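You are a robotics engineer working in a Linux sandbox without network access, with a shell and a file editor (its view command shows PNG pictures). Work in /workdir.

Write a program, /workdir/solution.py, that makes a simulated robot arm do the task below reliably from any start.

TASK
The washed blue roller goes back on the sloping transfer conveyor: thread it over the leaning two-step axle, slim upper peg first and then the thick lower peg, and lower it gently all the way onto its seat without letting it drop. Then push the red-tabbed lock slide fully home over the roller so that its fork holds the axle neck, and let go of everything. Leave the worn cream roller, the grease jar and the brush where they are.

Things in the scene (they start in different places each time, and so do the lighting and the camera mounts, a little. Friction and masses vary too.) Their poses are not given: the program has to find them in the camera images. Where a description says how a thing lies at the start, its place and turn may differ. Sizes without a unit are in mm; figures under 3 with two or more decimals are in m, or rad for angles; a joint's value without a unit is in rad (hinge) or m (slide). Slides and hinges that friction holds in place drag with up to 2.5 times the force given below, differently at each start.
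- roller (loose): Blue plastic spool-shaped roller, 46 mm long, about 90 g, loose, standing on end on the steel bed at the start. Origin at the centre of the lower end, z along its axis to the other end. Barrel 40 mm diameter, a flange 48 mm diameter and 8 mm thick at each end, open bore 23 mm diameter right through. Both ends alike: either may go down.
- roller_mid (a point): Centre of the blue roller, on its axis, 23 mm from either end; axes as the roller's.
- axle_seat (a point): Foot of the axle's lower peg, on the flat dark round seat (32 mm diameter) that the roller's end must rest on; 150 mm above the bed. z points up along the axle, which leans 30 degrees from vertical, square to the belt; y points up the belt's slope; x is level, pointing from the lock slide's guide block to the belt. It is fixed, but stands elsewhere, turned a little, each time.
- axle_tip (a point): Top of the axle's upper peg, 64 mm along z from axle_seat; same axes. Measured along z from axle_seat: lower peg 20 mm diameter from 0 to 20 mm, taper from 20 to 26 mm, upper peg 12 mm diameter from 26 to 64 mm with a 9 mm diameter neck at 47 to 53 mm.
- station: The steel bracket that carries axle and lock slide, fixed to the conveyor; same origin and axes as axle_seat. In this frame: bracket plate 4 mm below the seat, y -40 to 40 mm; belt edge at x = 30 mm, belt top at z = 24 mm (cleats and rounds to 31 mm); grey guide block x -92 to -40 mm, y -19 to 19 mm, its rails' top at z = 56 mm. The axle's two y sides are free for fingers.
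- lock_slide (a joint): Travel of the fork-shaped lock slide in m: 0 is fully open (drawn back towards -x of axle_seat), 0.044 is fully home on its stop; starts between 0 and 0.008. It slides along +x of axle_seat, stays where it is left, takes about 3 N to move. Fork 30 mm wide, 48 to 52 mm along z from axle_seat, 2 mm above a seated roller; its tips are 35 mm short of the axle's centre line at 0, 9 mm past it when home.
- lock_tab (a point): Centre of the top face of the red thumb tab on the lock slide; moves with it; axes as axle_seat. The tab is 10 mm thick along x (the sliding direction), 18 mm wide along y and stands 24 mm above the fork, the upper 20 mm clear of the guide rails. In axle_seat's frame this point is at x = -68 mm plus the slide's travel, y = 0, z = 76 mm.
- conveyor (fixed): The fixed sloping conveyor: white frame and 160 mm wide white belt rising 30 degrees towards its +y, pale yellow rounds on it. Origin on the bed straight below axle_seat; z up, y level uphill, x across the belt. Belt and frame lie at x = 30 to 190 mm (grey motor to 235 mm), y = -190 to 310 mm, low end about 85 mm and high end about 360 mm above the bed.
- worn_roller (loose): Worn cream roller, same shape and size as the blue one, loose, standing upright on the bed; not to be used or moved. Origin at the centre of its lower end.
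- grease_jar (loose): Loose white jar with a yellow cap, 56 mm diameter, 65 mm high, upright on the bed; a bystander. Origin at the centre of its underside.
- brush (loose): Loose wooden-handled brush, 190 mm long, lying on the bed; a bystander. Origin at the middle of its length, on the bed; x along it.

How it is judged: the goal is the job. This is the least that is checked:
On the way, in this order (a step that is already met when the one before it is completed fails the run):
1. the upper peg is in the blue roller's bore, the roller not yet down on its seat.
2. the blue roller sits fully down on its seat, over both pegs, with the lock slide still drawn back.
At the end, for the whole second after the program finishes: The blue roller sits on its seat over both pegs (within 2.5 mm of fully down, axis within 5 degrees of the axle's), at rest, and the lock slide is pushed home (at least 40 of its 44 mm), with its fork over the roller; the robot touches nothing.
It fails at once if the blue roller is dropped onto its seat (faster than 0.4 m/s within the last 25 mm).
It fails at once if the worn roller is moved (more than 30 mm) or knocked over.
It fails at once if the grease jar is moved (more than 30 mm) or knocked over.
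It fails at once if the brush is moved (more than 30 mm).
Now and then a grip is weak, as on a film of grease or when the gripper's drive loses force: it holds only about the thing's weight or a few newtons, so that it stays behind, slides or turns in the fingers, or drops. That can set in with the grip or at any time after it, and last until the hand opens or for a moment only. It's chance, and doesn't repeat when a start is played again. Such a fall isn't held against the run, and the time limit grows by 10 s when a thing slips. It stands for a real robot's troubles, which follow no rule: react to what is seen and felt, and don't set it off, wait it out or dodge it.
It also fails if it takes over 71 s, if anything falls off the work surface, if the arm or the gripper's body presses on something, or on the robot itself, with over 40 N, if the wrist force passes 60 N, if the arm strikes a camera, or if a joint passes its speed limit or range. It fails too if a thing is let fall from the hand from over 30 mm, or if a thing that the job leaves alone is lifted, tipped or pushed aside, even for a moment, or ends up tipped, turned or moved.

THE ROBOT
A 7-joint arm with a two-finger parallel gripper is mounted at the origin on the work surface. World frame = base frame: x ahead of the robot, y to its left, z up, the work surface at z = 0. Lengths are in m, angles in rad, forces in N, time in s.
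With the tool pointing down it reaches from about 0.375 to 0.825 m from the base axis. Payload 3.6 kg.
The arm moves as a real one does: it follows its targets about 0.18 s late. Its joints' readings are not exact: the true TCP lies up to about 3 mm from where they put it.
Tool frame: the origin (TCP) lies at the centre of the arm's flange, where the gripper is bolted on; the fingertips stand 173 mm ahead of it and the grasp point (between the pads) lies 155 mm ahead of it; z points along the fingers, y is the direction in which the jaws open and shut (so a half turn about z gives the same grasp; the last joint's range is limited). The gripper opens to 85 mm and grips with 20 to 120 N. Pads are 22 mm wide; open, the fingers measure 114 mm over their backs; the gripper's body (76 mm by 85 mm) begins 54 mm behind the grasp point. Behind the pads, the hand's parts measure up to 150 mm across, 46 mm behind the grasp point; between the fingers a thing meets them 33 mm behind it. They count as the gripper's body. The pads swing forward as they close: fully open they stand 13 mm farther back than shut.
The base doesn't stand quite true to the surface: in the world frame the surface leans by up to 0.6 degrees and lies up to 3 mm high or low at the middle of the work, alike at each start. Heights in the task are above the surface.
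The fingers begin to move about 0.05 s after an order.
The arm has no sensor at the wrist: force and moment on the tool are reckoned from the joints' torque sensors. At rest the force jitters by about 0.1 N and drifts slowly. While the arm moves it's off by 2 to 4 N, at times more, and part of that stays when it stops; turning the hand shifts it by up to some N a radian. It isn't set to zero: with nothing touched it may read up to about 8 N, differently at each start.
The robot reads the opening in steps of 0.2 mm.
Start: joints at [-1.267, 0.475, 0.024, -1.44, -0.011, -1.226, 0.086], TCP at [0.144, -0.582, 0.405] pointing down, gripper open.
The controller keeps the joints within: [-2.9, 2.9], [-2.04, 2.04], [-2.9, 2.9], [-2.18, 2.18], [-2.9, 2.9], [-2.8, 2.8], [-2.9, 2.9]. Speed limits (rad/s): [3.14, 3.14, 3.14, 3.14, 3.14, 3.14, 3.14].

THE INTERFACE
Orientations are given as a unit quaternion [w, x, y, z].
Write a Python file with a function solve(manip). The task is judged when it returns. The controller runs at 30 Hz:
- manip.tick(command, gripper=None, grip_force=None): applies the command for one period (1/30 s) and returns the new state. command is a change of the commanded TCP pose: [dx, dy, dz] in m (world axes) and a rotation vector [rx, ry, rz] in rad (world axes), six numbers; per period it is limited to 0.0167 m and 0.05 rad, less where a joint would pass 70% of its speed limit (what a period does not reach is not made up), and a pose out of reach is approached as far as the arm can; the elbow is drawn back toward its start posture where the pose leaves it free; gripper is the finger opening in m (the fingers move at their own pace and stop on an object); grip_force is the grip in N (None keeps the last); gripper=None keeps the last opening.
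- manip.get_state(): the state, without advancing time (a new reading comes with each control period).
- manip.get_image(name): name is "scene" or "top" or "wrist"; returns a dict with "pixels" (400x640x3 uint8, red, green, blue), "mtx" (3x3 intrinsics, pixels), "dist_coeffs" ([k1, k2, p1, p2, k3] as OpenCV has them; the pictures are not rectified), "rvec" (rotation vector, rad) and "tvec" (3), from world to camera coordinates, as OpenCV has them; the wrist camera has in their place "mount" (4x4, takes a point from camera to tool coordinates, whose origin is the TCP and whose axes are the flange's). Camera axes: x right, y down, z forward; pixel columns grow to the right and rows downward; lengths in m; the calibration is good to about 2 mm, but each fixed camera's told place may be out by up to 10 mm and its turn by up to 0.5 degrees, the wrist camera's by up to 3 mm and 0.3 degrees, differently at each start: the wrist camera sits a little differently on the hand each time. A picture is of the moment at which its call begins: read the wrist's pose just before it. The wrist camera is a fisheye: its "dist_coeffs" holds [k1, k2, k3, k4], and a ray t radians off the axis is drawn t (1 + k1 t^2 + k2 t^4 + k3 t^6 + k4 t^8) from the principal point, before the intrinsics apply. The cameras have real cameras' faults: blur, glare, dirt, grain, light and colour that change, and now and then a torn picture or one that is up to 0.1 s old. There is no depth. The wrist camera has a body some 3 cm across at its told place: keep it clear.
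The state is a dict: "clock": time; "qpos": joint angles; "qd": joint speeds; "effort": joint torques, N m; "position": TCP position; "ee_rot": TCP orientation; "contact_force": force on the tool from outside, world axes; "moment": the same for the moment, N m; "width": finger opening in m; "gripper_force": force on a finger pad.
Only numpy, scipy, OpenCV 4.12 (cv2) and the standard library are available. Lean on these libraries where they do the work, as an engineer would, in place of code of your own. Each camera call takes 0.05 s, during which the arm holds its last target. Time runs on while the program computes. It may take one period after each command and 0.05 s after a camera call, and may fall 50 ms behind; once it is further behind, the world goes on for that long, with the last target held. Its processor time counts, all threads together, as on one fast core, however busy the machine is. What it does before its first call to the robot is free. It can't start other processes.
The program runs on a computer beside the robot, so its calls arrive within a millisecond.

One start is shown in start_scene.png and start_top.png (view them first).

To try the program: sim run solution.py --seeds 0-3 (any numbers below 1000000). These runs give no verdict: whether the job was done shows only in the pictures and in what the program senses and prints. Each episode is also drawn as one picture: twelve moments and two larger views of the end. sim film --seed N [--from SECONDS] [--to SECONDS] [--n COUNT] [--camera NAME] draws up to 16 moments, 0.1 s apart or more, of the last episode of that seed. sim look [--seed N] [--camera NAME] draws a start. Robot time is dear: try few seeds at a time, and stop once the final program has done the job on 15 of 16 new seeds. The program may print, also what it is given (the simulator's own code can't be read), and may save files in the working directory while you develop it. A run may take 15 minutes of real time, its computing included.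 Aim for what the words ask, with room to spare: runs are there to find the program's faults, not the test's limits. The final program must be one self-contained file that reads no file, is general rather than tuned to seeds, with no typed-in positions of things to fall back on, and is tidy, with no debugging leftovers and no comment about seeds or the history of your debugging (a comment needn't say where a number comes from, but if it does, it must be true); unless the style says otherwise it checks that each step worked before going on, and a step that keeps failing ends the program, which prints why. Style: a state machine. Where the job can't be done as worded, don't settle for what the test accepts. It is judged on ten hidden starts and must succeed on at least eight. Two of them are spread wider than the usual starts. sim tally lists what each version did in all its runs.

View /workdir/start_scene.png

View /workdir/start_top.png

```bash
cd /workdir; ls -la; sim --help; sim run --help; sim look --help; sim film --help; nproc; python3 -c "import cv2, scipy; print(cv2.__version__, scipy.__version__)"; python3 -c "import matplotlib"
```

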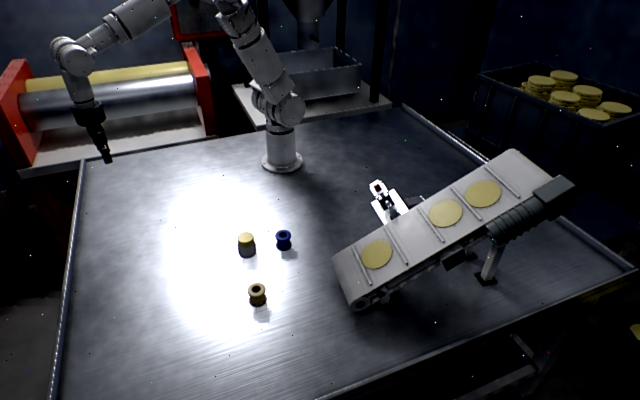

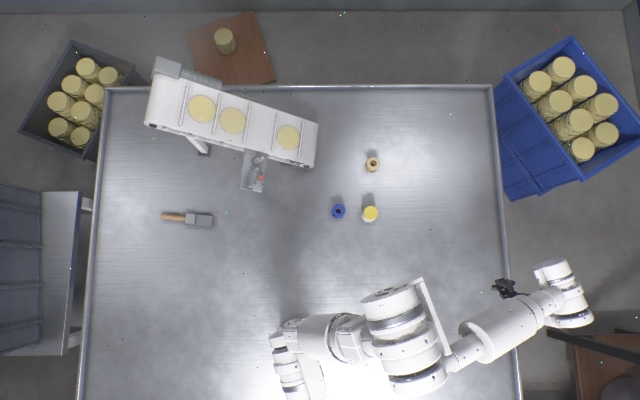

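```text
total 568
drwxr-xr-x  3 agent agent   4096 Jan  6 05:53 .
drwxr-xr-x 23 root  root    4096 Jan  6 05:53 ..
drwxr-xr-x  2 agent agent   4096 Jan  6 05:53 pics
-rw-r--r--  1 agent agent 266344 Jan  1  1970 start_scene.png
-rw-r--r--  1 agent agent 298337 Jan  1  1970 start_top.png
usage: sim [-h] {run,look,film,tally} ...

positional arguments:
  {run,look,film,tally}

options:
  -h, --help            show this help message and exit
usage: sim run [-h] [--seeds SEEDS] [--film] program

positional arguments:
  program

options:
  -h, --help     show this help message and exit
  --seeds SEEDS
  --film
usage: sim look [-h] [--seed SEED] [--camera CAMERA]

options:
  -h, --help       show this help message and exit
  --seed SEED
  --camera CAMERA
usage: sim film [-h] [--seed SEED] [--from START] [--to STOP] [--n N]
                [--camera CAMERA]

options:
  -h, --help       show this help message and exit
  --seed SEED
  --from START
  --to STOP
  --n N
  --camera CAMERA
4
4.12.0 1.16.1
Traceback (most recent call last):
  File "<string>", line 1, in <module>
    import matplotlib
ModuleNotFoundError: No module named 'matplotlib'
```

```bash
cd /workdir; for s in 1 2 3 4 5 6; do sim look --seed $s --camera top; done; sim look --seed 1 --camera wrist; sim look --seed 1; ls pics; python3 -c "import PIL; print(PIL.__version__)"
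```

```text
picture: /workdir/pics/look_1.png
picture: /workdir/pics/look_2.png
picture: /workdir/pics/look_3.png
picture: /workdir/pics/look_4.png
picture: /workdir/pics/look_5.png
picture: /workdir/pics/look_6.png
picture: /workdir/pics/look_7.png
picture: /workdir/pics/look_8.png
look_1.png
look_2.png
look_3.png
look_4.png
look_5.png
look_6.png
look_7.png
look_8.png
12.3.0
```

```bash
cd /workdir; python3 -c "
import cv2,numpy as np
im=[cv2.imread(f'pics/look_{i}.png') for i in range(1,9)]
print([i.shape for i in im])
im=[cv2.resize(i,(640,400)) for i in im]
cv2.imwrite('m.png',np.vstack([np.hstack(im[i:i+2]) for i in range(0,8,2)]))"
```

View /workdir/m.png

```text
[(400, 640, 3), (400, 640, 3), (400, 640, 3), (400, 640, 3), (400, 640, 3), (400, 640, 3), (400, 640, 3), (400, 640, 3)]
```

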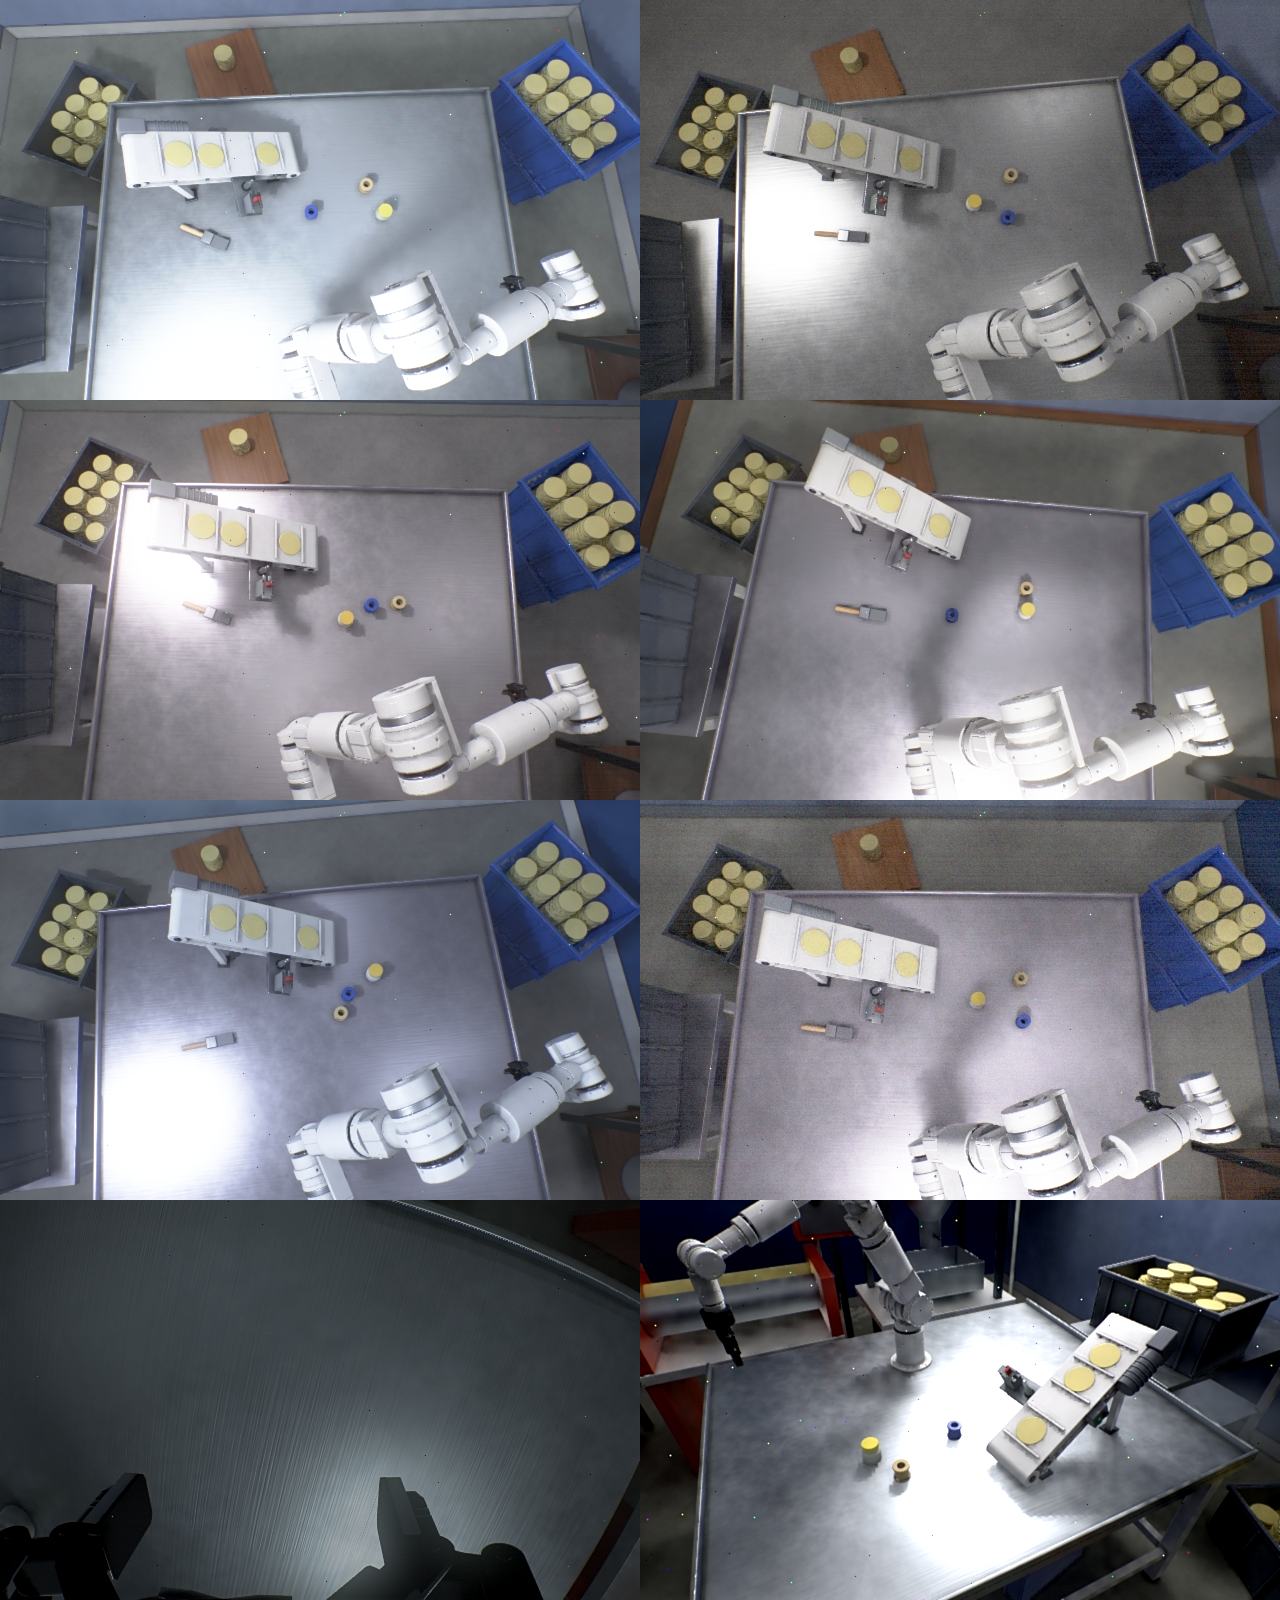

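```bash
cd /workdir; mkdir -p d; cat > p0.py <<'E'
import numpy as np, pickle, time
def solve(m):
    np.set_printoptions(precision=4,suppress=True)
    s=m.get_state(); print(s)
    out={}
    for n in ['top','scene','wrist']:
        im=m.get_image(n); out[n]=im
        print(n,{k:np.array(v) for k,v in im.items() if k!='pixels'})
    pickle.dump(out,open('d/p0_%d.pkl'%int(abs(out['top']['tvec'][0])*1e5),'wb'))
E
sim run p0.py --seeds 1-2; ls d
```

```text
seed 1: ran (1.45 s)
  peaks (forces smoothed over 0.04 s; joint_speed as a share of its limit): {'wrist_N': 0.09, 'joint_speed': 0.0}
  printed:
    {'clock': 0.0, 'qpos': array([-1.2636,  0.4756,  0.0264, -1.4404, -0.0082, -1.2243,  0.0849]), 'qd': array([-0.0026, -0.0004,  0.0007,  0.0018,  0.0004,  0.0005,  0.0008]), 'effort': array([  0.3384, -49.2107,  -2.1172,  18.4483,  -1.0314,  -0.3237,
            -0.0193]), 'position': array([ 0.1482, -0.5817,  0.4043]), 'ee_rot': array([-0.0014,  0.7894, -0.6138,  0.0018]), 'contact_force': array([-0.4646, -2.7032, -0.4921]), 'moment': array([-0.0244,  0.002 , -0.0255]), 'gripper_force': 0.0, 'width': 0.08543999999999999}
    top {'mtx': array([[363.55  ,   0.    , 311.6667],
           [  0.    , 362.6083, 201.525 ],
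           [  0.    ,   0.    ,   1.    ]]), 'dist_coeffs': array([-0.0514,  0.0538, -0.0002,  0.0007, -0.0175]), 'rvec': array([ 2.0598, -2.146 ,  0.2218]), 'tvec': array([0.0017, 0.4992, 1.2343])}
    scene {'mtx': array([[392.58,   0.  , 317.79],
           [  0.  , 392.03, 199.69],
           [  0.  ,   0.  ,   1.  ]]), 'dist_coeffs': array([-0.0553,  0.0612, -0.0003,  0.0012, -0.0208]), 'rvec': array([ 1.9384,  1.2336, -0.5917]), 'tvec': array([-0.1916, -0.1645,  1.5852])}
    wrist {'mtx': array([[419.3,   0. , 319.5],
           [  0. , 419. , 199.5],
           [  0. ,   0. ,   1. ]]), 'dist_coeffs': array([-0.012,  0.   ,  0.   ,  0.   ]), 'mount': array([[ 0.0006, -0.9537, -0.3006,  0.0768],
           [ 1.    ,  0.0002,  0.0011,  0.0201],
           [-0.001 , -0.3006,  0.9537,  0.0297],
           [ 0.    ,  0.    ,  0.    ,  1.    ]])}
seed 2: ran (1.45 s)
  peaks (forces smoothed over 0.04 s; joint_speed as a share of its limit): {'wrist_N': 0.09, 'joint_speed': 0.0}
  printed:
    {'clock': 0.0, 'qpos': array([-1.2636,  0.4756,  0.0264, -1.4404, -0.0082, -1.2243,  0.0849]), 'qd': array([-0.0006,  0.0002,  0.    , -0.0004,  0.0002, -0.0002,  0.0004]), 'effort': array([ -0.2935, -49.6288,  -2.5748,  19.7195,  -1.4904,   0.0478,
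            -0.0267]), 'position': array([ 0.1482, -0.5817,  0.4043]), 'ee_rot': array([-0.0014,  0.7894, -0.6138,  0.0018]), 'contact_force': array([-0.1532,  0.311 , -1.9253]), 'moment': array([ 0.0092, -0.1475, -0.0277]), 'gripper_force': 0.0, 'width': 0.08543999999999999}
    top {'mtx': array([[363.55  ,   0.    , 311.6667],
           [  0.    , 362.6083, 201.525 ],
           [  0.    ,   0.    ,   1.    ]]), 'dist_coeffs': array([-0.0514,  0.0538, -0.0002,  0.0007, -0.0175]), 'rvec': array([ 2.    , -2.2203,  0.2422]), 'tvec': array([0.0155, 0.5133, 1.2415])}
    scene {'mtx': array([[392.58,   0.  , 317.79],
           [  0.  , 392.03, 199.69],
           [  0.  ,   0.  ,   1.  ]]), 'dist_coeffs': array([-0.0553,  0.0612, -0.0003,  0.0012, -0.0208]), 'rvec': array([ 1.9561,  1.2697, -0.6205]), 'tvec': array([-0.1617, -0.1843,  1.6027])}
    wrist {'mtx': array([[419.3,   0. , 319.5],
           [  0. , 419. , 199.5],
           [  0. ,   0. ,   1. ]]), 'dist_coeffs': array([-0.012,  0.   ,  0.   ,  0.   ]), 'mount': array([[ 0.0006, -0.9537, -0.3006,  0.0768],
           [ 1.    ,  0.0002,  0.0011,  0.0201],
           [-0.001 , -0.3006,  0.9537,  0.0297],
           [ 0.    ,  0.    ,  0.    ,  1.    ]])}
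2 run
p0_1548.pkl
p0_170.pkl
```

```bash
cd /workdir; cat > t0.py <<'E'
import cv2,numpy as np,pickle,glob
def back(im,uv,z):
    R=cv2.Rodrigues(np.array(im['rvec']))[0]; c=-R.T@np.array(im['tvec'])
    n=cv2.undistortPoints(np.array([[uv]],float),np.array(im['mtx']),np.array(im['dist_coeffs']))[0,0]
    d=R.T@np.r_[n,1]; return c+d*(z-c[2])/d[2]
im=pickle.load(open('d/p0_170.pkl','rb'))
t=im['top']
for n in ['top','scene']:
  R=cv2.Rodrigues(np.array(im[n]['rvec']))[0]; print(-R.T@np.array(im[n]['tvec']))
for uv,z in [((257,199),.216),((311,212),.046),((366,184),.046),((386,211),.065),((267,154),.14),((210,155),.25),((178,153),.3),((110,103),0),((488,92),0),((88,390),0),((520,390),0)]: print(uv,back(t,uv,z).round(3))
cs=[]
for i,(u,v) in zip(range(1,7),[(257,199),(242,199),(268,184),(268,154),(288,178),(238,208)]):
    a=cv2.imread(f'pics/look_{i}.png'); cs.append(cv2.resize(a[v-60:v+40,u-50:u+50],None,fx=5,fy=5,interpolation=cv2.INTER_CUBIC))
cv2.imwrite('m.png',np.vstack([np.hstack(cs[:3]),np.hstack(cs[3:])]))
E
python3 t0.py
```

View /workdir/m.png

```text
[ 0.2207937  -0.02237535  1.31284724]
[ 1.30187494 -0.41611495  0.84174634]
(257, 199) [0.478 0.15  0.216]
(311, 212) [ 0.463 -0.015  0.046]
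(366, 184) [ 0.557 -0.217  0.046]
(386, 211) [ 0.452 -0.277  0.065]
(267, 154) [0.653 0.127 0.14 ]
(210, 155) [0.617 0.291 0.25 ]
(178, 153) [0.61  0.372 0.3  ]
(110, 103) [0.952 0.776 0.   ]
(488, 92) [ 0.929 -0.738  0.   ]
(88, 390) [-0.113  0.766  0.   ]
(520, 390) [-0.165 -0.688  0.   ]
```

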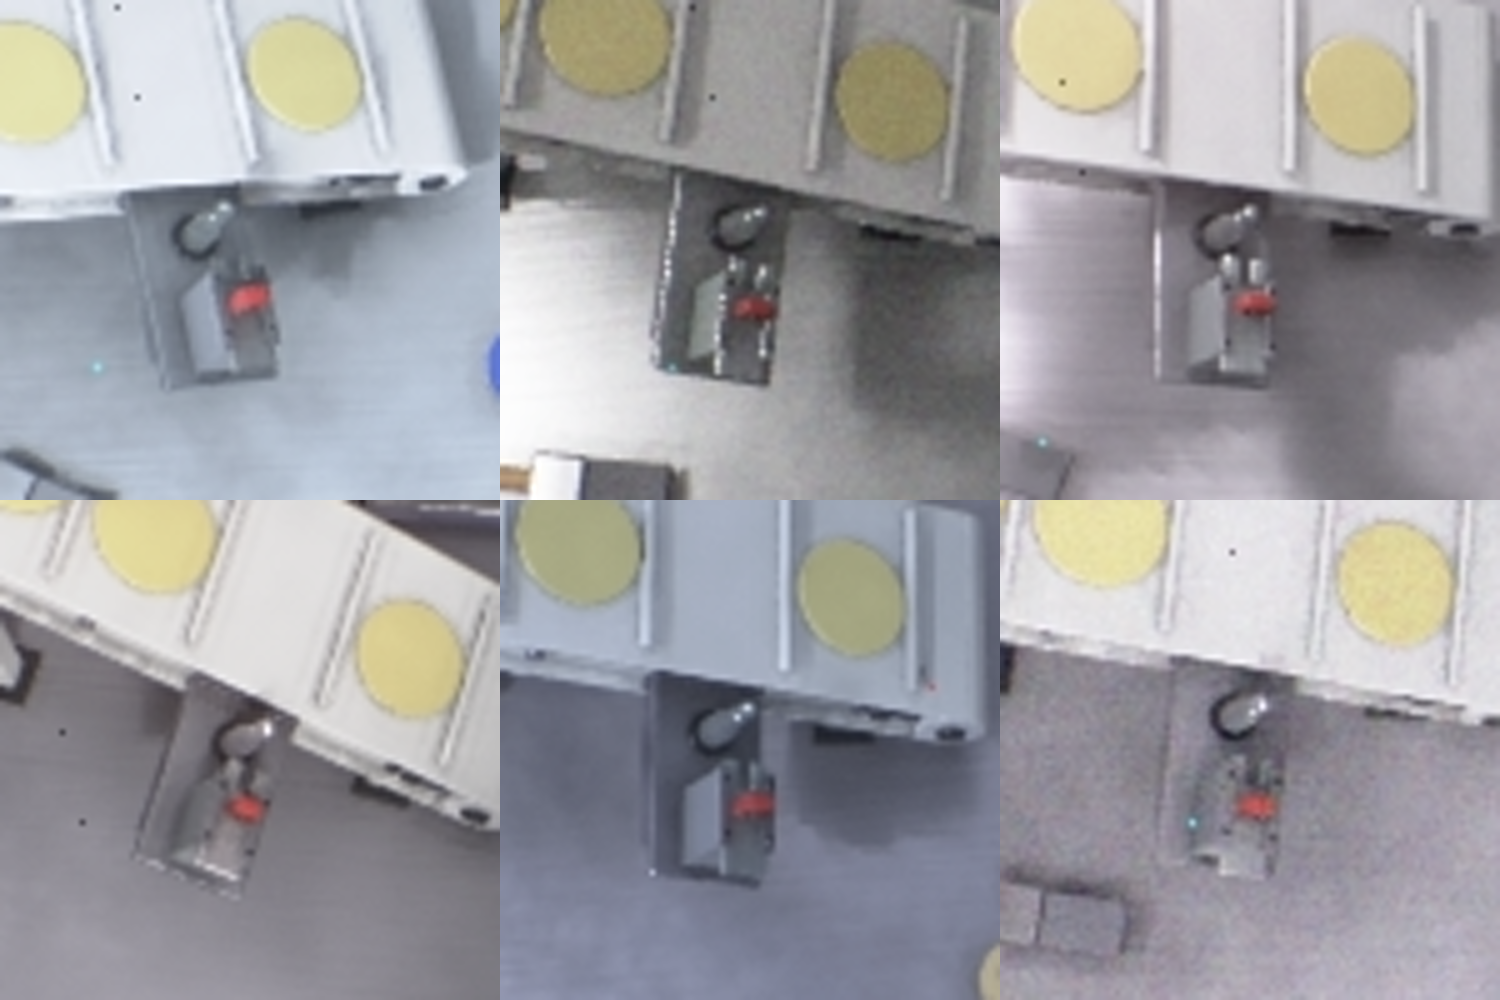

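```bash
cd /workdir; cat > base.py <<'E'
import numpy as np, cv2, pickle
from scipy.spatial.transform import Rotation as Rot
from scipy import optimize, ndimage
DT=1/30
def quat(q): return Rot.from_quat([q[1],q[2],q[3],q[0]]).as_matrix()
def rz(a): return Rot.from_rotvec([0,0,a]).as_matrix()
def rx(a): return Rot.from_rotvec([a,0,0]).as_matrix()
def ry(a): return Rot.from_rotvec([0,a,0]).as_matrix()
DOWN=np.diag([1.,-1,-1]); LEAN=np.radians(30)
class View:
    def __init__(s,im,p=None,R=None):
        s.rgb=im['pixels']; s.K=np.array(im['mtx'],float); s.D=np.array(im['dist_coeffs'],float)
        s.fish='mount' in im
        if s.fish:
            M=np.array(im['mount']); s.R=R@M[:3,:3]; s.c=p+R@M[:3,3]; s.p=p; s.Rt=R
        else:
            s.R=cv2.Rodrigues(np.array(im['rvec'],float))[0].T; s.c=-s.R@np.array(im['tvec'],float).ravel()
    def project(s,P):
        P=np.asarray(P,float); q=((P.reshape(-1,3)-s.c)@s.R).reshape(-1,1,3); z=np.zeros(3)
        f=cv2.fisheye.projectPoints if s.fish else cv2.projectPoints
        return f(q,z,z,s.K,s.D)[0].reshape(P.shape[:-1]+(2,))
    def rays(s,uv):
        uv=np.asarray(uv,float); f=cv2.fisheye.undistortPoints if s.fish else cv2.undistortPoints
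        n=f(uv.reshape(-1,1,2),s.K,s.D).reshape(-1,2)
        return (np.c_[n,np.ones(len(n))]@s.R.T).reshape(uv.shape[:-1]+(3,))
    def on_plane(s,uv,p,n=(0,0,1)):
        d=s.rays(uv); n=np.asarray(n,float); return s.c+d*(((np.asarray(p)-s.c)@n)/(d@n))[...,None]
def chan(v):
    f=cv2.GaussianBlur(v.rgb.astype(np.float32),(0,0),0.8); return f[...,0],f[...,1],f[...,2]
def blobs(mask,amin):
    n,l,st,c=cv2.connectedComponentsWithStats(mask.astype(np.uint8)); return [(c[i],st[i,4]) for i in range(1,n) if st[i,4]>=amin]
def coarse(v):
    r,g,b=chan(v)
    red=(r-np.maximum(g,b))/(r+20); blue=(b-np.maximum(r,g))/(b+20); yel=np.clip((np.minimum(r,g)-b)/(g+20),0,.2)
    ok=lambda p: .25<p[0]<.85 and abs(p[1])<.6
    ro=[(a,v.on_plane(c,[0,0,.03])) for c,a in blobs(blue>.25,25)]; ro=[x for x in ro if ok(x[1])]
    roller=max(ro,key=lambda x:x[0])[1]
    best=None
    for c,a in blobs(red>.3,6):
        t=v.on_plane(c,[0,0,.212])
        if not ok(t) or a>150: continue
        for yaw in np.radians(np.arange(-70,70,1.)):
            R=rz(yaw)@rx(LEAN); o=t-R@[-.064,0,.072]
            X,Y=np.meshgrid(np.linspace(.08,.14,7),np.linspace(-.15,.27,43))
            uv=v.project(o+np.c_[X.ravel(),Y.ravel(),np.full(X.size,.028)]@R.T)
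            sc=ndimage.map_coordinates(yel,uv.T[::-1],order=1).mean()
            if best is None or sc>best[0]: best=(sc,o,yaw)
    return roller,best
class Arm:
    def __init__(s,m):
        s.m=m; s.s=m.get_state(); s.p=np.array(s.s['position']); s.R=quat(s.s['ee_rot']); s.log=[]
    def pose(s): return np.array(s.s['position']),quat(s.s['ee_rot'])
    def step(s,p,R,**k):
        s.s=s.m.tick(np.r_[p-s.p,Rot.from_matrix(R@s.R.T).as_rotvec()],**k); s.p,s.R=p,R
        s.log.append(np.r_[s.s['clock'],s.p,s.s['position'],s.s['contact_force'],s.s['width'],s.s['gripper_force'],s.s['qpos']])
    def hold(s,t,**k):
        for i in range(round(t/DT)): s.step(s.p,s.R,**k)
    def move(s,p,R,v=.3,w=.9,**k):
        p0,R0=s.p,s.R; rv=Rot.from_matrix(R@R0.T).as_rotvec()
        n=max(int(1.5*max(np.linalg.norm(p-p0)/v,np.linalg.norm(rv)/w)/DT)+1,8)
        for i in range(1,n+1):
            u=i/n; u=u*u*(3-2*u); s.step(p0+(p-p0)*u,Rot.from_rotvec(rv*u).as_matrix()@R0,**k)
    def look(s,n='wrist'):
        s.s=s.m.get_state(); p,R=s.pose(); im=s.m.get_image(n); return View(im,p,R),(im,p,R)
E
cat > p1b.py <<'E'
def solve(m):
    np.set_printoptions(precision=4,suppress=True,linewidth=200)
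    a=Arm(m); v,raw=a.look('top'); out={'top':raw}
    roller,(sc,o,yaw)=coarse(v); print(roller,sc,o,np.degrees(yaw))
    S=rz(yaw)@rx(LEAN); T=S@DOWN
    def snap(n):
        a.hold(.6); out[n]=a.look()[1]; p,R=a.pose(); print(n,round(a.s['clock'],2),p-a.p,Rot.from_matrix(R@a.R.T).as_rotvec(),a.s['qpos'],a.s['contact_force'],a.s['width'])
    Rr=rz(np.arctan2(roller[1],roller[0]))@DOWN
    a.move(np.r_[roller[:2],.40],Rr); snap('r0')
    a.move(np.r_[roller[:2],.27],Rr); snap('r1')
    a.move(np.r_[roller[:2],.45],Rr)
    for i,q in enumerate([(-.02,0,.33),(0,0,.27),(-.06,0,.27),(0,-.05,.27)]):
        a.move(o+S@q,T); snap('s%d'%i)
    out['log']=np.array(a.log); out['c']=(roller,o,yaw)
    pickle.dump(out,open('d/p1_%d.pkl'%int(abs(raw[0]['tvec'][0])*1e5),'wb'))
E
cat base.py p1b.py > p1.py; python3 -c "
from base import *
import glob
for f in glob.glob('d/p0*'): print(coarse(View(pickle.load(open(f,'rb'))['top'])))"; sim run p1.py --seeds 2,4
```

```text
(array([ 0.43953462, -0.23251308,  0.03      ]), (np.float32(0.11090075), array([0.57450635, 0.20360834, 0.14964617]), np.float64(-0.19198621771937624)))
(array([ 0.46730344, -0.01451994,  0.03      ]), (np.float32(0.094269976), array([0.53728181, 0.20031026, 0.14964617]), np.float64(0.20943951023931956)))
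seed 2: ran (11.65 s)
  peaks (forces smoothed over 0.04 s; joint_speed as a share of its limit): {'wrist_N': 2.88, 'joint_speed': 0.22}
  printed:
    [ 0.4395 -0.2325  0.03  ] 0.11090075 [0.5745 0.2036 0.1496] -11.0
    r0 2.95 [-0.0041 -0.0009  0.0004] [-0.0038  0.0033 -0.0064] [-0.5323  0.2572  0.1672 -1.7743 -0.0524 -1.1158  0.1461] [ 0.3287 -0.0405 -3.3983] 0.08543999999999999
    r1 4.27 [-0.0045 -0.001   0.0004] [-0.0035  0.0036 -0.0069] [-0.4497  0.4289  0.0667 -1.9191 -0.0453 -0.797   0.1367] [ 1.2152 -0.2666 -0.6353] 0.08543999999999999
    s0 7.28 [-0.0037 -0.0046  0.0004] [-0.0044  0.0046 -0.0126] [-0.1519  0.2596  0.2174 -1.6494  0.4916 -1.1477  0.0759] [-2.5752  0.6155 -0.7664] 0.08543999999999999
    s1 8.27 [-0.0038 -0.0025  0.0007] [-0.0046  0.0042 -0.0084] [-0.0817  0.3541  0.2028 -1.6566  0.4988 -1.0332  0.0681] [-1.9398 -0.1243 -2.2903] 0.08543999999999999
    s2 9.25 [-0.0033 -0.0042 -0.0001] [-0.0046  0.0048 -0.0118] [-0.0319  0.2547  0.1594 -1.7998  0.547  -0.9908  0.042 ] [-0.0326 -0.8761 -3.1481] 0.08543999999999999
    s3 10.3 [-0.004   0.0006  0.0006] [-0.0027  0.0042 -0.0025] [-0.1107  0.3773  0.1394 -1.6925  0.5404 -1.031  -0.0605] [ 0.471   0.3214 -2.6105] 0.08543999999999999
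seed 4: ran (12.08 s, 0.07 s of it while the program computed)
  peaks (forces smoothed over 0.04 s; joint_speed as a share of its limit): {'wrist_N': 3.18, 'joint_speed': 0.23}
  printed:
    [ 0.4584 -0.0209  0.03  ] 0.10555136 [0.6757 0.1615 0.1496] -9.0
    r0 3.95 [-0.004  -0.0009  0.0004] [-0.005   0.0013 -0.0063] [-0.1527  0.1739  0.2423 -1.8839 -0.0523 -1.0911  0.1625] [ 0.9287  0.0833 -0.3042] 0.08543999999999999
    r1 5.27 [-0.0047 -0.0001  0.0001] [-0.0048  0.0028 -0.0045] [-0.0274  0.3622  0.1045 -2.0314 -0.0608 -0.7538  0.1652] [ 1.0633 -1.4922  0.869 ] 0.08543999999999999
    s0 7.72 [-0.0043 -0.0009  0.0006] [-0.0045  0.005  -0.0046] [-0.1755  0.4788  0.1999 -1.3251  0.4386 -1.2888  0.0501] [-0.7515 -1.6589 -3.8134] 0.08543999999999999
    s1 8.7 [-0.0039 -0.0042  0.0008] [-0.0045  0.0047 -0.0097] [-0.1481  0.5557  0.2244 -1.3357  0.4224 -1.1862  0.0598] [ 0.5559 -1.9883 -1.2665] 0.08543999999999999
    s2 9.68 [-0.0035 -0.0045 -0.0001] [-0.0049  0.0052 -0.0113] [-0.1397  0.4462  0.2073 -1.5174  0.4671 -1.12    0.0204] [ 2.2544 -1.6519 -1.551 ] 0.08543999999999999
    s3 10.73 [-0.0041 -0.0004  0.0007] [-0.004   0.0038 -0.0042] [-0.2114  0.5714  0.2243 -1.3763  0.4299 -1.169  -0.0266] [-1.2299 -0.8728 -0.9357] 0.08543999999999999
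seed 2 drawn, picture: /workdir/pics/film_4_2.png
seed 4 drawn, picture: /workdir/pics/film_4_4.png
2 run
```

```bash
cd /workdir; ls d; cat > t1.py <<'E'
from base import *
import glob
np.set_printoptions(precision=4,suppress=True,linewidth=200)
for k,f in enumerate(sorted(glob.glob('d/p1*'))):
    d=pickle.load(open(f,'rb'))
    im=[d[n][0]['pixels'][...,::-1] for n in ['r0','r1','s0','s1','s2','s3']]
    cv2.imwrite(f'm{k}.png',np.vstack([np.hstack(im[i:i+2]) for i in range(0,6,2)]))
L=d['log']; 
for l in L[100:260:4]: print(l[0].round(2),(l[4:7]-l[1:4])*1e3,l[7:10].round(1))
E
python3 t1.py
```

View /workdir/m0.png

View /workdir/m1.png

```text
p0_1548.pkl
p0_170.pkl
p1_1548.pkl
p1_5998.pkl
3.48 [-5.2069 -1.7274  0.5581] [ 2.7 -0.8 -0.7]
3.62 [-4.2775 -1.2614  0.4997] [ 2.2 -1.1 -0.5]
3.75 [-4.0593 -1.0514  0.4293] [ 1.4 -0.4 -0.3]
3.88 [-3.9976 -0.9172  0.3988] [ 1.1 -0.  -0.4]
4.07 [-3.9717 -0.776   4.0124] [ 1.  -0.1 -0.3]
4.2 [-3.3146 -0.7511 25.5979] [ 2.2 -1.7  1. ]
4.33 [-2.2364 -0.3053 43.2959] [ 0.6 -1.  -0. ]
4.47 [-1.7432 -0.3786 48.1741] [-0.1 -0.8  1.1]
4.6 [-1.651  -0.4412 37.5092] [ 0.2 -0.6 -1.2]
4.73 [-2.1004 -1.0438 14.8649] [ 1.3 -0.2  1.1]
4.87 [-2.7807 -3.2672  4.4508] [ 1.  -0.2 -0.7]
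5.0 [-3.2711 -2.7793  1.8049] [ 0.9  0.4 -1.5]
5.13 [-3.8052 -0.7731  0.8476] [-0.3  0.2 -1.8]
5.27 [-4.6513 -0.0981  0.1122] [ 1.1 -1.5  0.9]
5.45 [ -4.8397  -0.3412 -10.5072] [ 1.1 -0.3 -0.4]
5.58 [ -4.3329  -1.0834 -30.7781] [ 1.3 -0.5 -3.2]
5.72 [ -3.7987  -2.0003 -45.2128] [-0.3  0.3 -1.7]
5.85 [ -3.2016  -1.9693 -51.8151] [ 1.1 -1.5 -1. ]
5.98 [ -2.7781  -1.9399 -49.4144] [ 0.6 -0.  -1.9]
6.12 [ -2.7     -1.9113 -37.7528] [ 0.2 -0.9 -1.8]
6.25 [ -3.632   -1.9809 -17.5231] [ 0.7 -0.4  2.3]
6.38 [-17.8034  -3.124   -4.1347] [-1. -3. -0.]
6.52 [-36.4265  -2.5043   3.2744] [-1.8 -0.7  1.3]
6.65 [-48.5939  -2.7196   5.3688] [ 0.1 -2.2 -0.9]
6.78 [-52.7652  -2.7003   5.8786] [-0.1 -1.7  0.4]
6.92 [-48.2478  -1.7544   5.3231] [-0.6 -1.   0. ]
7.05 [-34.4721  -0.3413   3.8695] [ 1.2 -0.6 -1.4]
7.18 [-15.5136  -1.361    1.8363] [ 3.  -1.4 -2. ]
7.32 [-7.4264 -4.5036  1.0375] [ 1.  -2.  -1.8]
7.45 [-5.0314 -1.4988  0.9739] [-0.8 -1.9 -2.8]
7.58 [-4.3692 -0.6186  0.8011] [-1.1 -1.3 -3.5]
7.72 [-4.2664 -0.8824  0.6465] [-0.8 -1.7 -3.8]
7.9 [-12.5654  -9.9371  18.0853] [-0.9 -0.7 -2.7]
8.03 [-17.7321 -18.7633  33.8306] [ 0.6 -0.3 -1.7]
8.17 [-9.7255 -9.2354 16.021 ] [ 1.9 -1.4 -3.6]
8.3 [-4.8748  0.9014  4.4409] [-1.2 -0.4 -0.7]
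8.43 [-4.4842  3.5454  1.8721] [ 0.6  1.6 -1.4]
8.57 [-4.1769 -0.7529  1.0732] [ 0.7 -1.6 -2.7]
8.7 [-3.9342 -4.1833  0.7532] [ 0.6 -2.  -1.3]
8.88 [16.1325 -5.7031 -1.0648] [ 1.8 -1.3  0.7]
```

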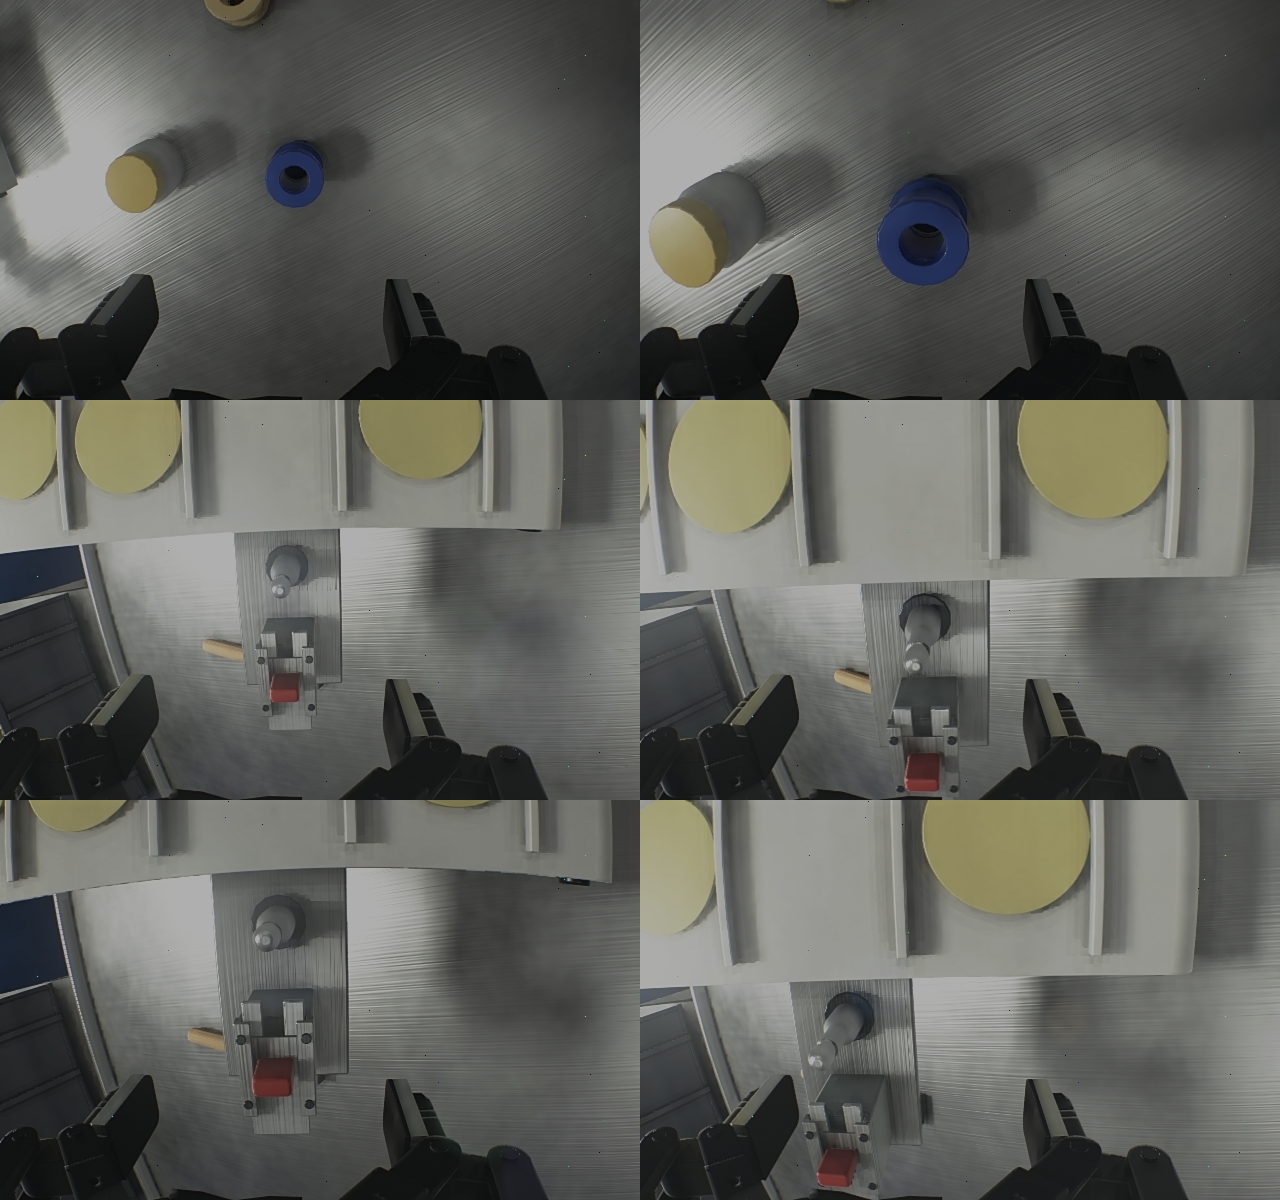

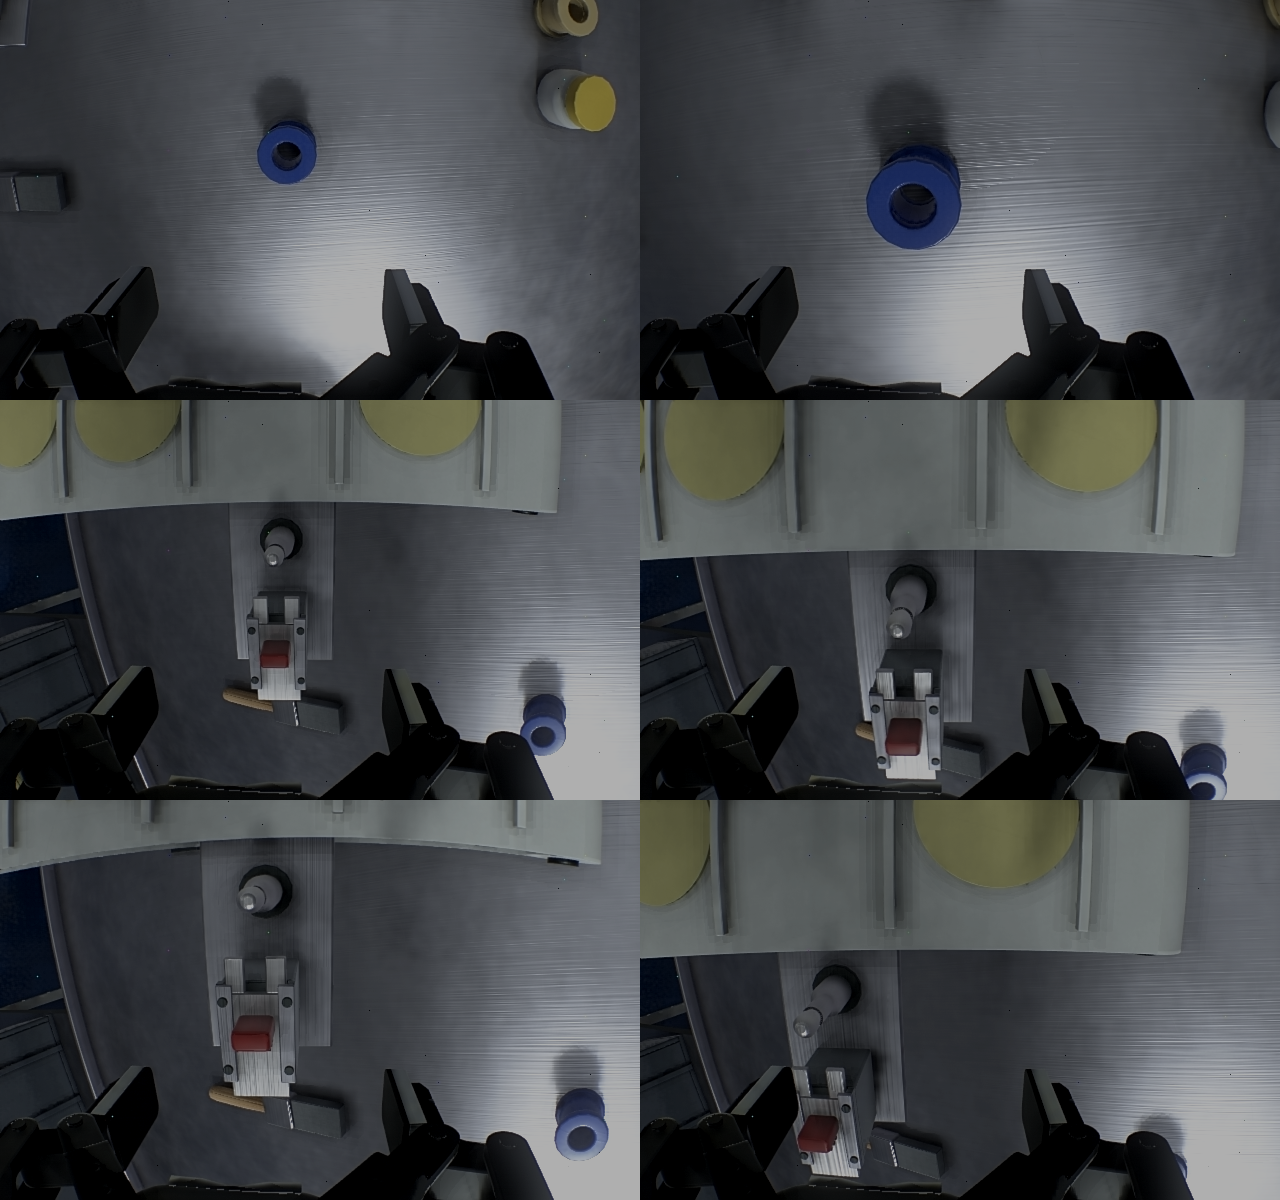

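```bash
cd /workdir; cat > t1.py <<'E'
from base import *
import glob
np.set_printoptions(precision=4,suppress=True,linewidth=200)
cs=[]
for k,f in enumerate(sorted(glob.glob('d/p1*'))):
    d=pickle.load(open(f,'rb'))
    row=[]
    for n in ['s1','s2']:
        v=View(*d[n]); _,o,yaw=d['c']; u,w=v.project(o).astype(int)
        w0=max(0,min(w-60,400-290)); c=v.rgb[w0:w0+290,u-80:u+80,::-1]
        row.append(cv2.resize(cv2.convertScaleAbs(c,alpha=1.4),None,fx=3,fy=3,interpolation=cv2.INTER_CUBIC))
    cs+=row
cv2.imwrite('m.png',np.hstack(cs))
L=d['log']; 
for l in L[225:310]: print(l[0].round(2),(l[1:4]*1e3).round(1),((l[4:7]-l[1:4])*1e3).round(1),l[7:10].round(1))
E
python3 t1.py
```

View /workdir/m.png

```text
7.8 [630.8   2.4 434. ] [-5.  -1.7  2.1] [ 0.5 -1.2 -4.3]
7.83 [632.7   4.4 430. ] [-6.9 -3.8  6. ] [ 0.9 -1.1 -3.9]
7.87 [635.4   7.4 424.2] [-9.6 -6.7 11.7] [ 1.4 -0.9 -3.5]
7.9 [638.8  11.  417.1] [-12.6  -9.9  18.1] [-0.9 -0.7 -2.7]
7.93 [642.4  14.9 409.5] [-15.  -13.4  24.3] [-0.4  0.6  0.2]
7.97 [646.   18.9 401.8] [-16.8 -16.4  29.4] [-0.2 -2.1 -0.6]
8.0 [649.3  22.5 394.7] [-17.8 -18.3  32.8] [ 0.3 -0.  -1.3]
8.03 [652.1  25.4 388.9] [-17.7 -18.8  33.8] [ 0.6 -0.3 -1.7]
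8.07 [653.9  27.4 384.9] [-16.8 -17.8  32. ] [ 0.5 -1.1 -0.9]
8.1 [654.6  28.2 383.5] [-14.7 -15.3  27.4] [-0.6 -2.  -2. ]
8.13 [654.6  28.2 383.5] [-12.  -12.2  21.4] [ 1.7  0.1 -3.1]
8.17 [654.6  28.2 383.5] [-9.7 -9.2 16. ] [ 1.9 -1.4 -3.6]
8.2 [654.6  28.2 383.5] [-7.8 -6.5 11.6] [ 1.7  0.7 -2.7]
8.23 [654.6  28.2 383.5] [-6.4 -3.9  8.3] [ 1.4 -0.6 -1.9]
8.27 [654.6  28.2 383.5] [-5.4 -1.4  6. ] [ 1.1 -1.  -1.6]
8.3 [654.6  28.2 383.5] [-4.9  0.9  4.4] [-1.2 -0.4 -0.7]
8.33 [654.6  28.2 383.5] [-4.5  3.2  3.5] [-0.5  0.6 -1.5]
8.37 [654.6  28.2 383.5] [-4.4  4.7  2.8] [ 1.4  0.3 -2.8]
8.4 [654.6  28.2 383.5] [-4.5  4.6  2.3] [ 1.7  0.5 -1.8]
8.43 [654.6  28.2 383.5] [-4.5  3.5  1.9] [ 0.6  1.6 -1.4]
8.47 [654.6  28.2 383.5] [-4.4  2.4  1.5] [-0.5 -0.6 -2. ]
8.5 [654.6  28.2 383.5] [-4.4  1.1  1.3] [-0.3 -1.  -2.3]
8.53 [654.6  28.2 383.5] [-4.3  0.2  1.2] [ 0.8 -0.9 -2.8]
8.57 [654.6  28.2 383.5] [-4.2 -0.8  1.1] [ 0.7 -1.6 -2.7]
8.6 [654.6  28.2 383.5] [-4.1 -1.6  1. ] [ 0.3 -1.9 -2. ]
8.63 [654.6  28.2 383.5] [-4.  -2.5  0.9] [ 0.4 -3.3 -1.5]
8.67 [654.6  28.2 383.5] [-4.  -3.4  0.8] [ 1.  -2.6 -2.1]
8.7 [654.6  28.2 383.5] [-3.9 -4.2  0.8] [ 0.6 -2.  -1.3]
8.78 [652.9  28.4 383.5] [-2.3 -4.   0.6] [-0.3 -2.1 -0.7]
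8.82 [648.4  29.2 383.5] [ 2.2 -4.1  0.5] [ 0.  -3.3 -1.7]
8.85 [641.8  30.2 383.5] [ 8.7 -4.7  0.2] [-0.4 -3.4 -1.2]
8.88 [633.7  31.5 383.5] [16.1 -5.7 -1.1] [ 1.8 -1.3  0.7]
8.92 [625.   32.9 383.5] [23.3 -7.  -2.6] [ 1.6 -3.1 -1.1]
8.95 [616.2  34.3 383.5] [28.6 -8.2 -3.5] [ 1.6 -1.9 -1.1]
8.98 [608.1  35.5 383.5] [32.2 -8.9 -3.8] [ 2.6 -2.  -2.8]
9.02 [601.5  36.6 383.5] [33.2 -8.7 -3.8] [ 2.3 -1.4 -1.5]
9.05 [597.   37.3 383.5] [31.4 -8.  -3.6] [-0.3 -2.7 -1.3]
9.08 [595.3  37.6 383.5] [26.4 -7.  -3.3] [ 0.1 -1.6 -0.7]
9.12 [595.3  37.6 383.5] [19.8 -5.7 -2.9] [ 0.5  0.3 -0.4]
9.15 [595.3  37.6 383.5] [13.7 -4.4 -2.6] [-0.1  0.5 -0.6]
9.18 [595.3  37.6 383.5] [ 9.1 -3.1 -2.3] [-1.6 -1.  -0.9]
9.22 [595.3  37.6 383.5] [ 5.6 -1.6 -2.2] [ 0.6 -0.9  0.2]
9.25 [595.3  37.6 383.5] [ 2.9 -0.1 -2.1] [-0.8 -1.8 -2. ]
9.28 [595.3  37.6 383.5] [ 1.   1.4 -2. ] [-1.7 -3.8 -4. ]
9.32 [595.3  37.6 383.5] [-0.4  3.  -1.7] [-1.1 -1.3 -2.1]
9.35 [595.3  37.6 383.5] [-1.3  4.1 -1.4] [-0.4 -0.2 -1.1]
9.38 [595.3  37.6 383.5] [-2.   3.9 -1.2] [-0.4 -0.3 -1.2]
9.42 [595.3  37.6 383.5] [-2.5  3.  -1.1] [-1.2 -0.9 -0.6]
9.45 [595.3  37.6 383.5] [-2.9  1.8 -0.9] [ 0.8 -2.   0.7]
9.48 [595.3  37.6 383.5] [-3.3  0.5 -0.8] [ 1.  -0.8 -0. ]
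9.52 [595.3  37.6 383.5] [-3.4 -0.6 -0.7] [ 0.7 -1.4 -0.2]
9.55 [595.3  37.6 383.5] [-3.5 -1.6 -0.5] [ 0.7 -0.9 -1.1]
9.58 [595.3  37.6 383.5] [-3.5 -2.5 -0.4] [ 0.8 -2.9 -1.7]
9.62 [595.3  37.6 383.5] [-3.5 -3.4 -0.3] [ 0.3 -2.5 -1.6]
9.65 [595.3  37.6 383.5] [-3.6 -4.3 -0.2] [ 2.9 -1.4 -0.8]
9.68 [595.3  37.6 383.5] [-3.5 -4.5 -0.1] [ 2.3 -1.7 -1.6]
9.77 [596.4  36.5 383. ] [-4.6 -2.4  0.6] [ 1.1 -1.4 -2.6]
9.8 [599.2  33.7 381.6] [-7.5  0.7  2. ] [ 2.  -2.5 -2.1]
9.83 [603.5  29.4 379.6] [-11.9   5.3   4.1] [ 2.1 -2.1 -2.6]
9.87 [608.9  24.  377. ] [-17.3  10.8   6.7] [ 1.4 -2.1 -1.7]
9.9 [615.1  17.9 374.1] [-23.   17.2   9.5] [-1.5 -1.8 -1. ]
9.93 [621.6  11.5 371. ] [-27.5  24.1  12.1] [-1.1 -0.9 -0.1]
9.97 [628.1   5.  367.9] [-30.9  31.1  14.3] [ 0.6 -0.8 -2. ]
10.0 [634.2  -1.1 365. ] [-32.8  35.   15.6] [-3.   1.1 -2.7]
10.03 [639.6  -6.4 362.4] [-33.4  35.1  16. ] [-0.9  1.4 -1.7]
10.07 [643.9 -10.7 360.3] [-32.4  32.9  15.4] [ 0.1 -1.7  0.2]
10.1 [646.8 -13.6 359. ] [-29.9  29.3  14.1] [ 0.6  0.5 -2.5]
10.13 [647.8 -14.6 358.5] [-25.6  23.8  11.8] [-0.2 -0.7 -0.9]
10.17 [647.8 -14.6 358.5] [-20.4  17.5   9.3] [ 1.7 -0.5 -1.3]
10.2 [647.8 -14.6 358.5] [-16.3  11.3   7.1] [ 2.   1.3 -1.7]
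10.23 [647.8 -14.6 358.5] [-13.2   5.2   5.2] [-0.4 -4.3 -2.3]
10.27 [647.8 -14.6 358.5] [-10.8   1.8   3.8] [-1.  -4.4 -1. ]
10.3 [647.8 -14.6 358.5] [-9.   0.9  2.9] [-0.9 -1.6 -0.6]
10.33 [647.8 -14.6 358.5] [-7.7  0.4  2.3] [-1.5 -1.3 -0.9]
10.37 [647.8 -14.6 358.5] [-6.7  0.   2. ] [-0.7 -1.8 -0.8]
10.4 [647.8 -14.6 358.5] [-6.  -0.3  1.7] [-1.5 -2.4 -0.8]
10.43 [647.8 -14.6 358.5] [-5.4 -0.4  1.5] [-2.4 -2.4 -0.7]
10.47 [647.8 -14.6 358.5] [-5.1 -0.5  1.3] [-1.3 -2.   0.6]
10.5 [647.8 -14.6 358.5] [-4.8 -0.5  1.2] [-1.2 -1.8  0.6]
10.53 [647.8 -14.6 358.5] [-4.6 -0.4  1.1] [-1.7 -1.1  0.1]
10.57 [647.8 -14.6 358.5] [-4.4 -0.4  1. ] [-0.9 -0.7 -0.3]
10.6 [647.8 -14.6 358.5] [-4.3 -0.4  0.9] [-1.2 -0.6 -0.2]
10.63 [647.8 -14.6 358.5] [-4.3 -0.4  0.9] [-1.2 -1.1 -0.8]
10.67 [647.8 -14.6 358.5] [-4.2 -0.4  0.8] [-0.9 -1.  -0.7]
10.7 [647.8 -14.6 358.5] [-4.1 -0.4  0.7] [-1.  -0.8 -0.8]
```

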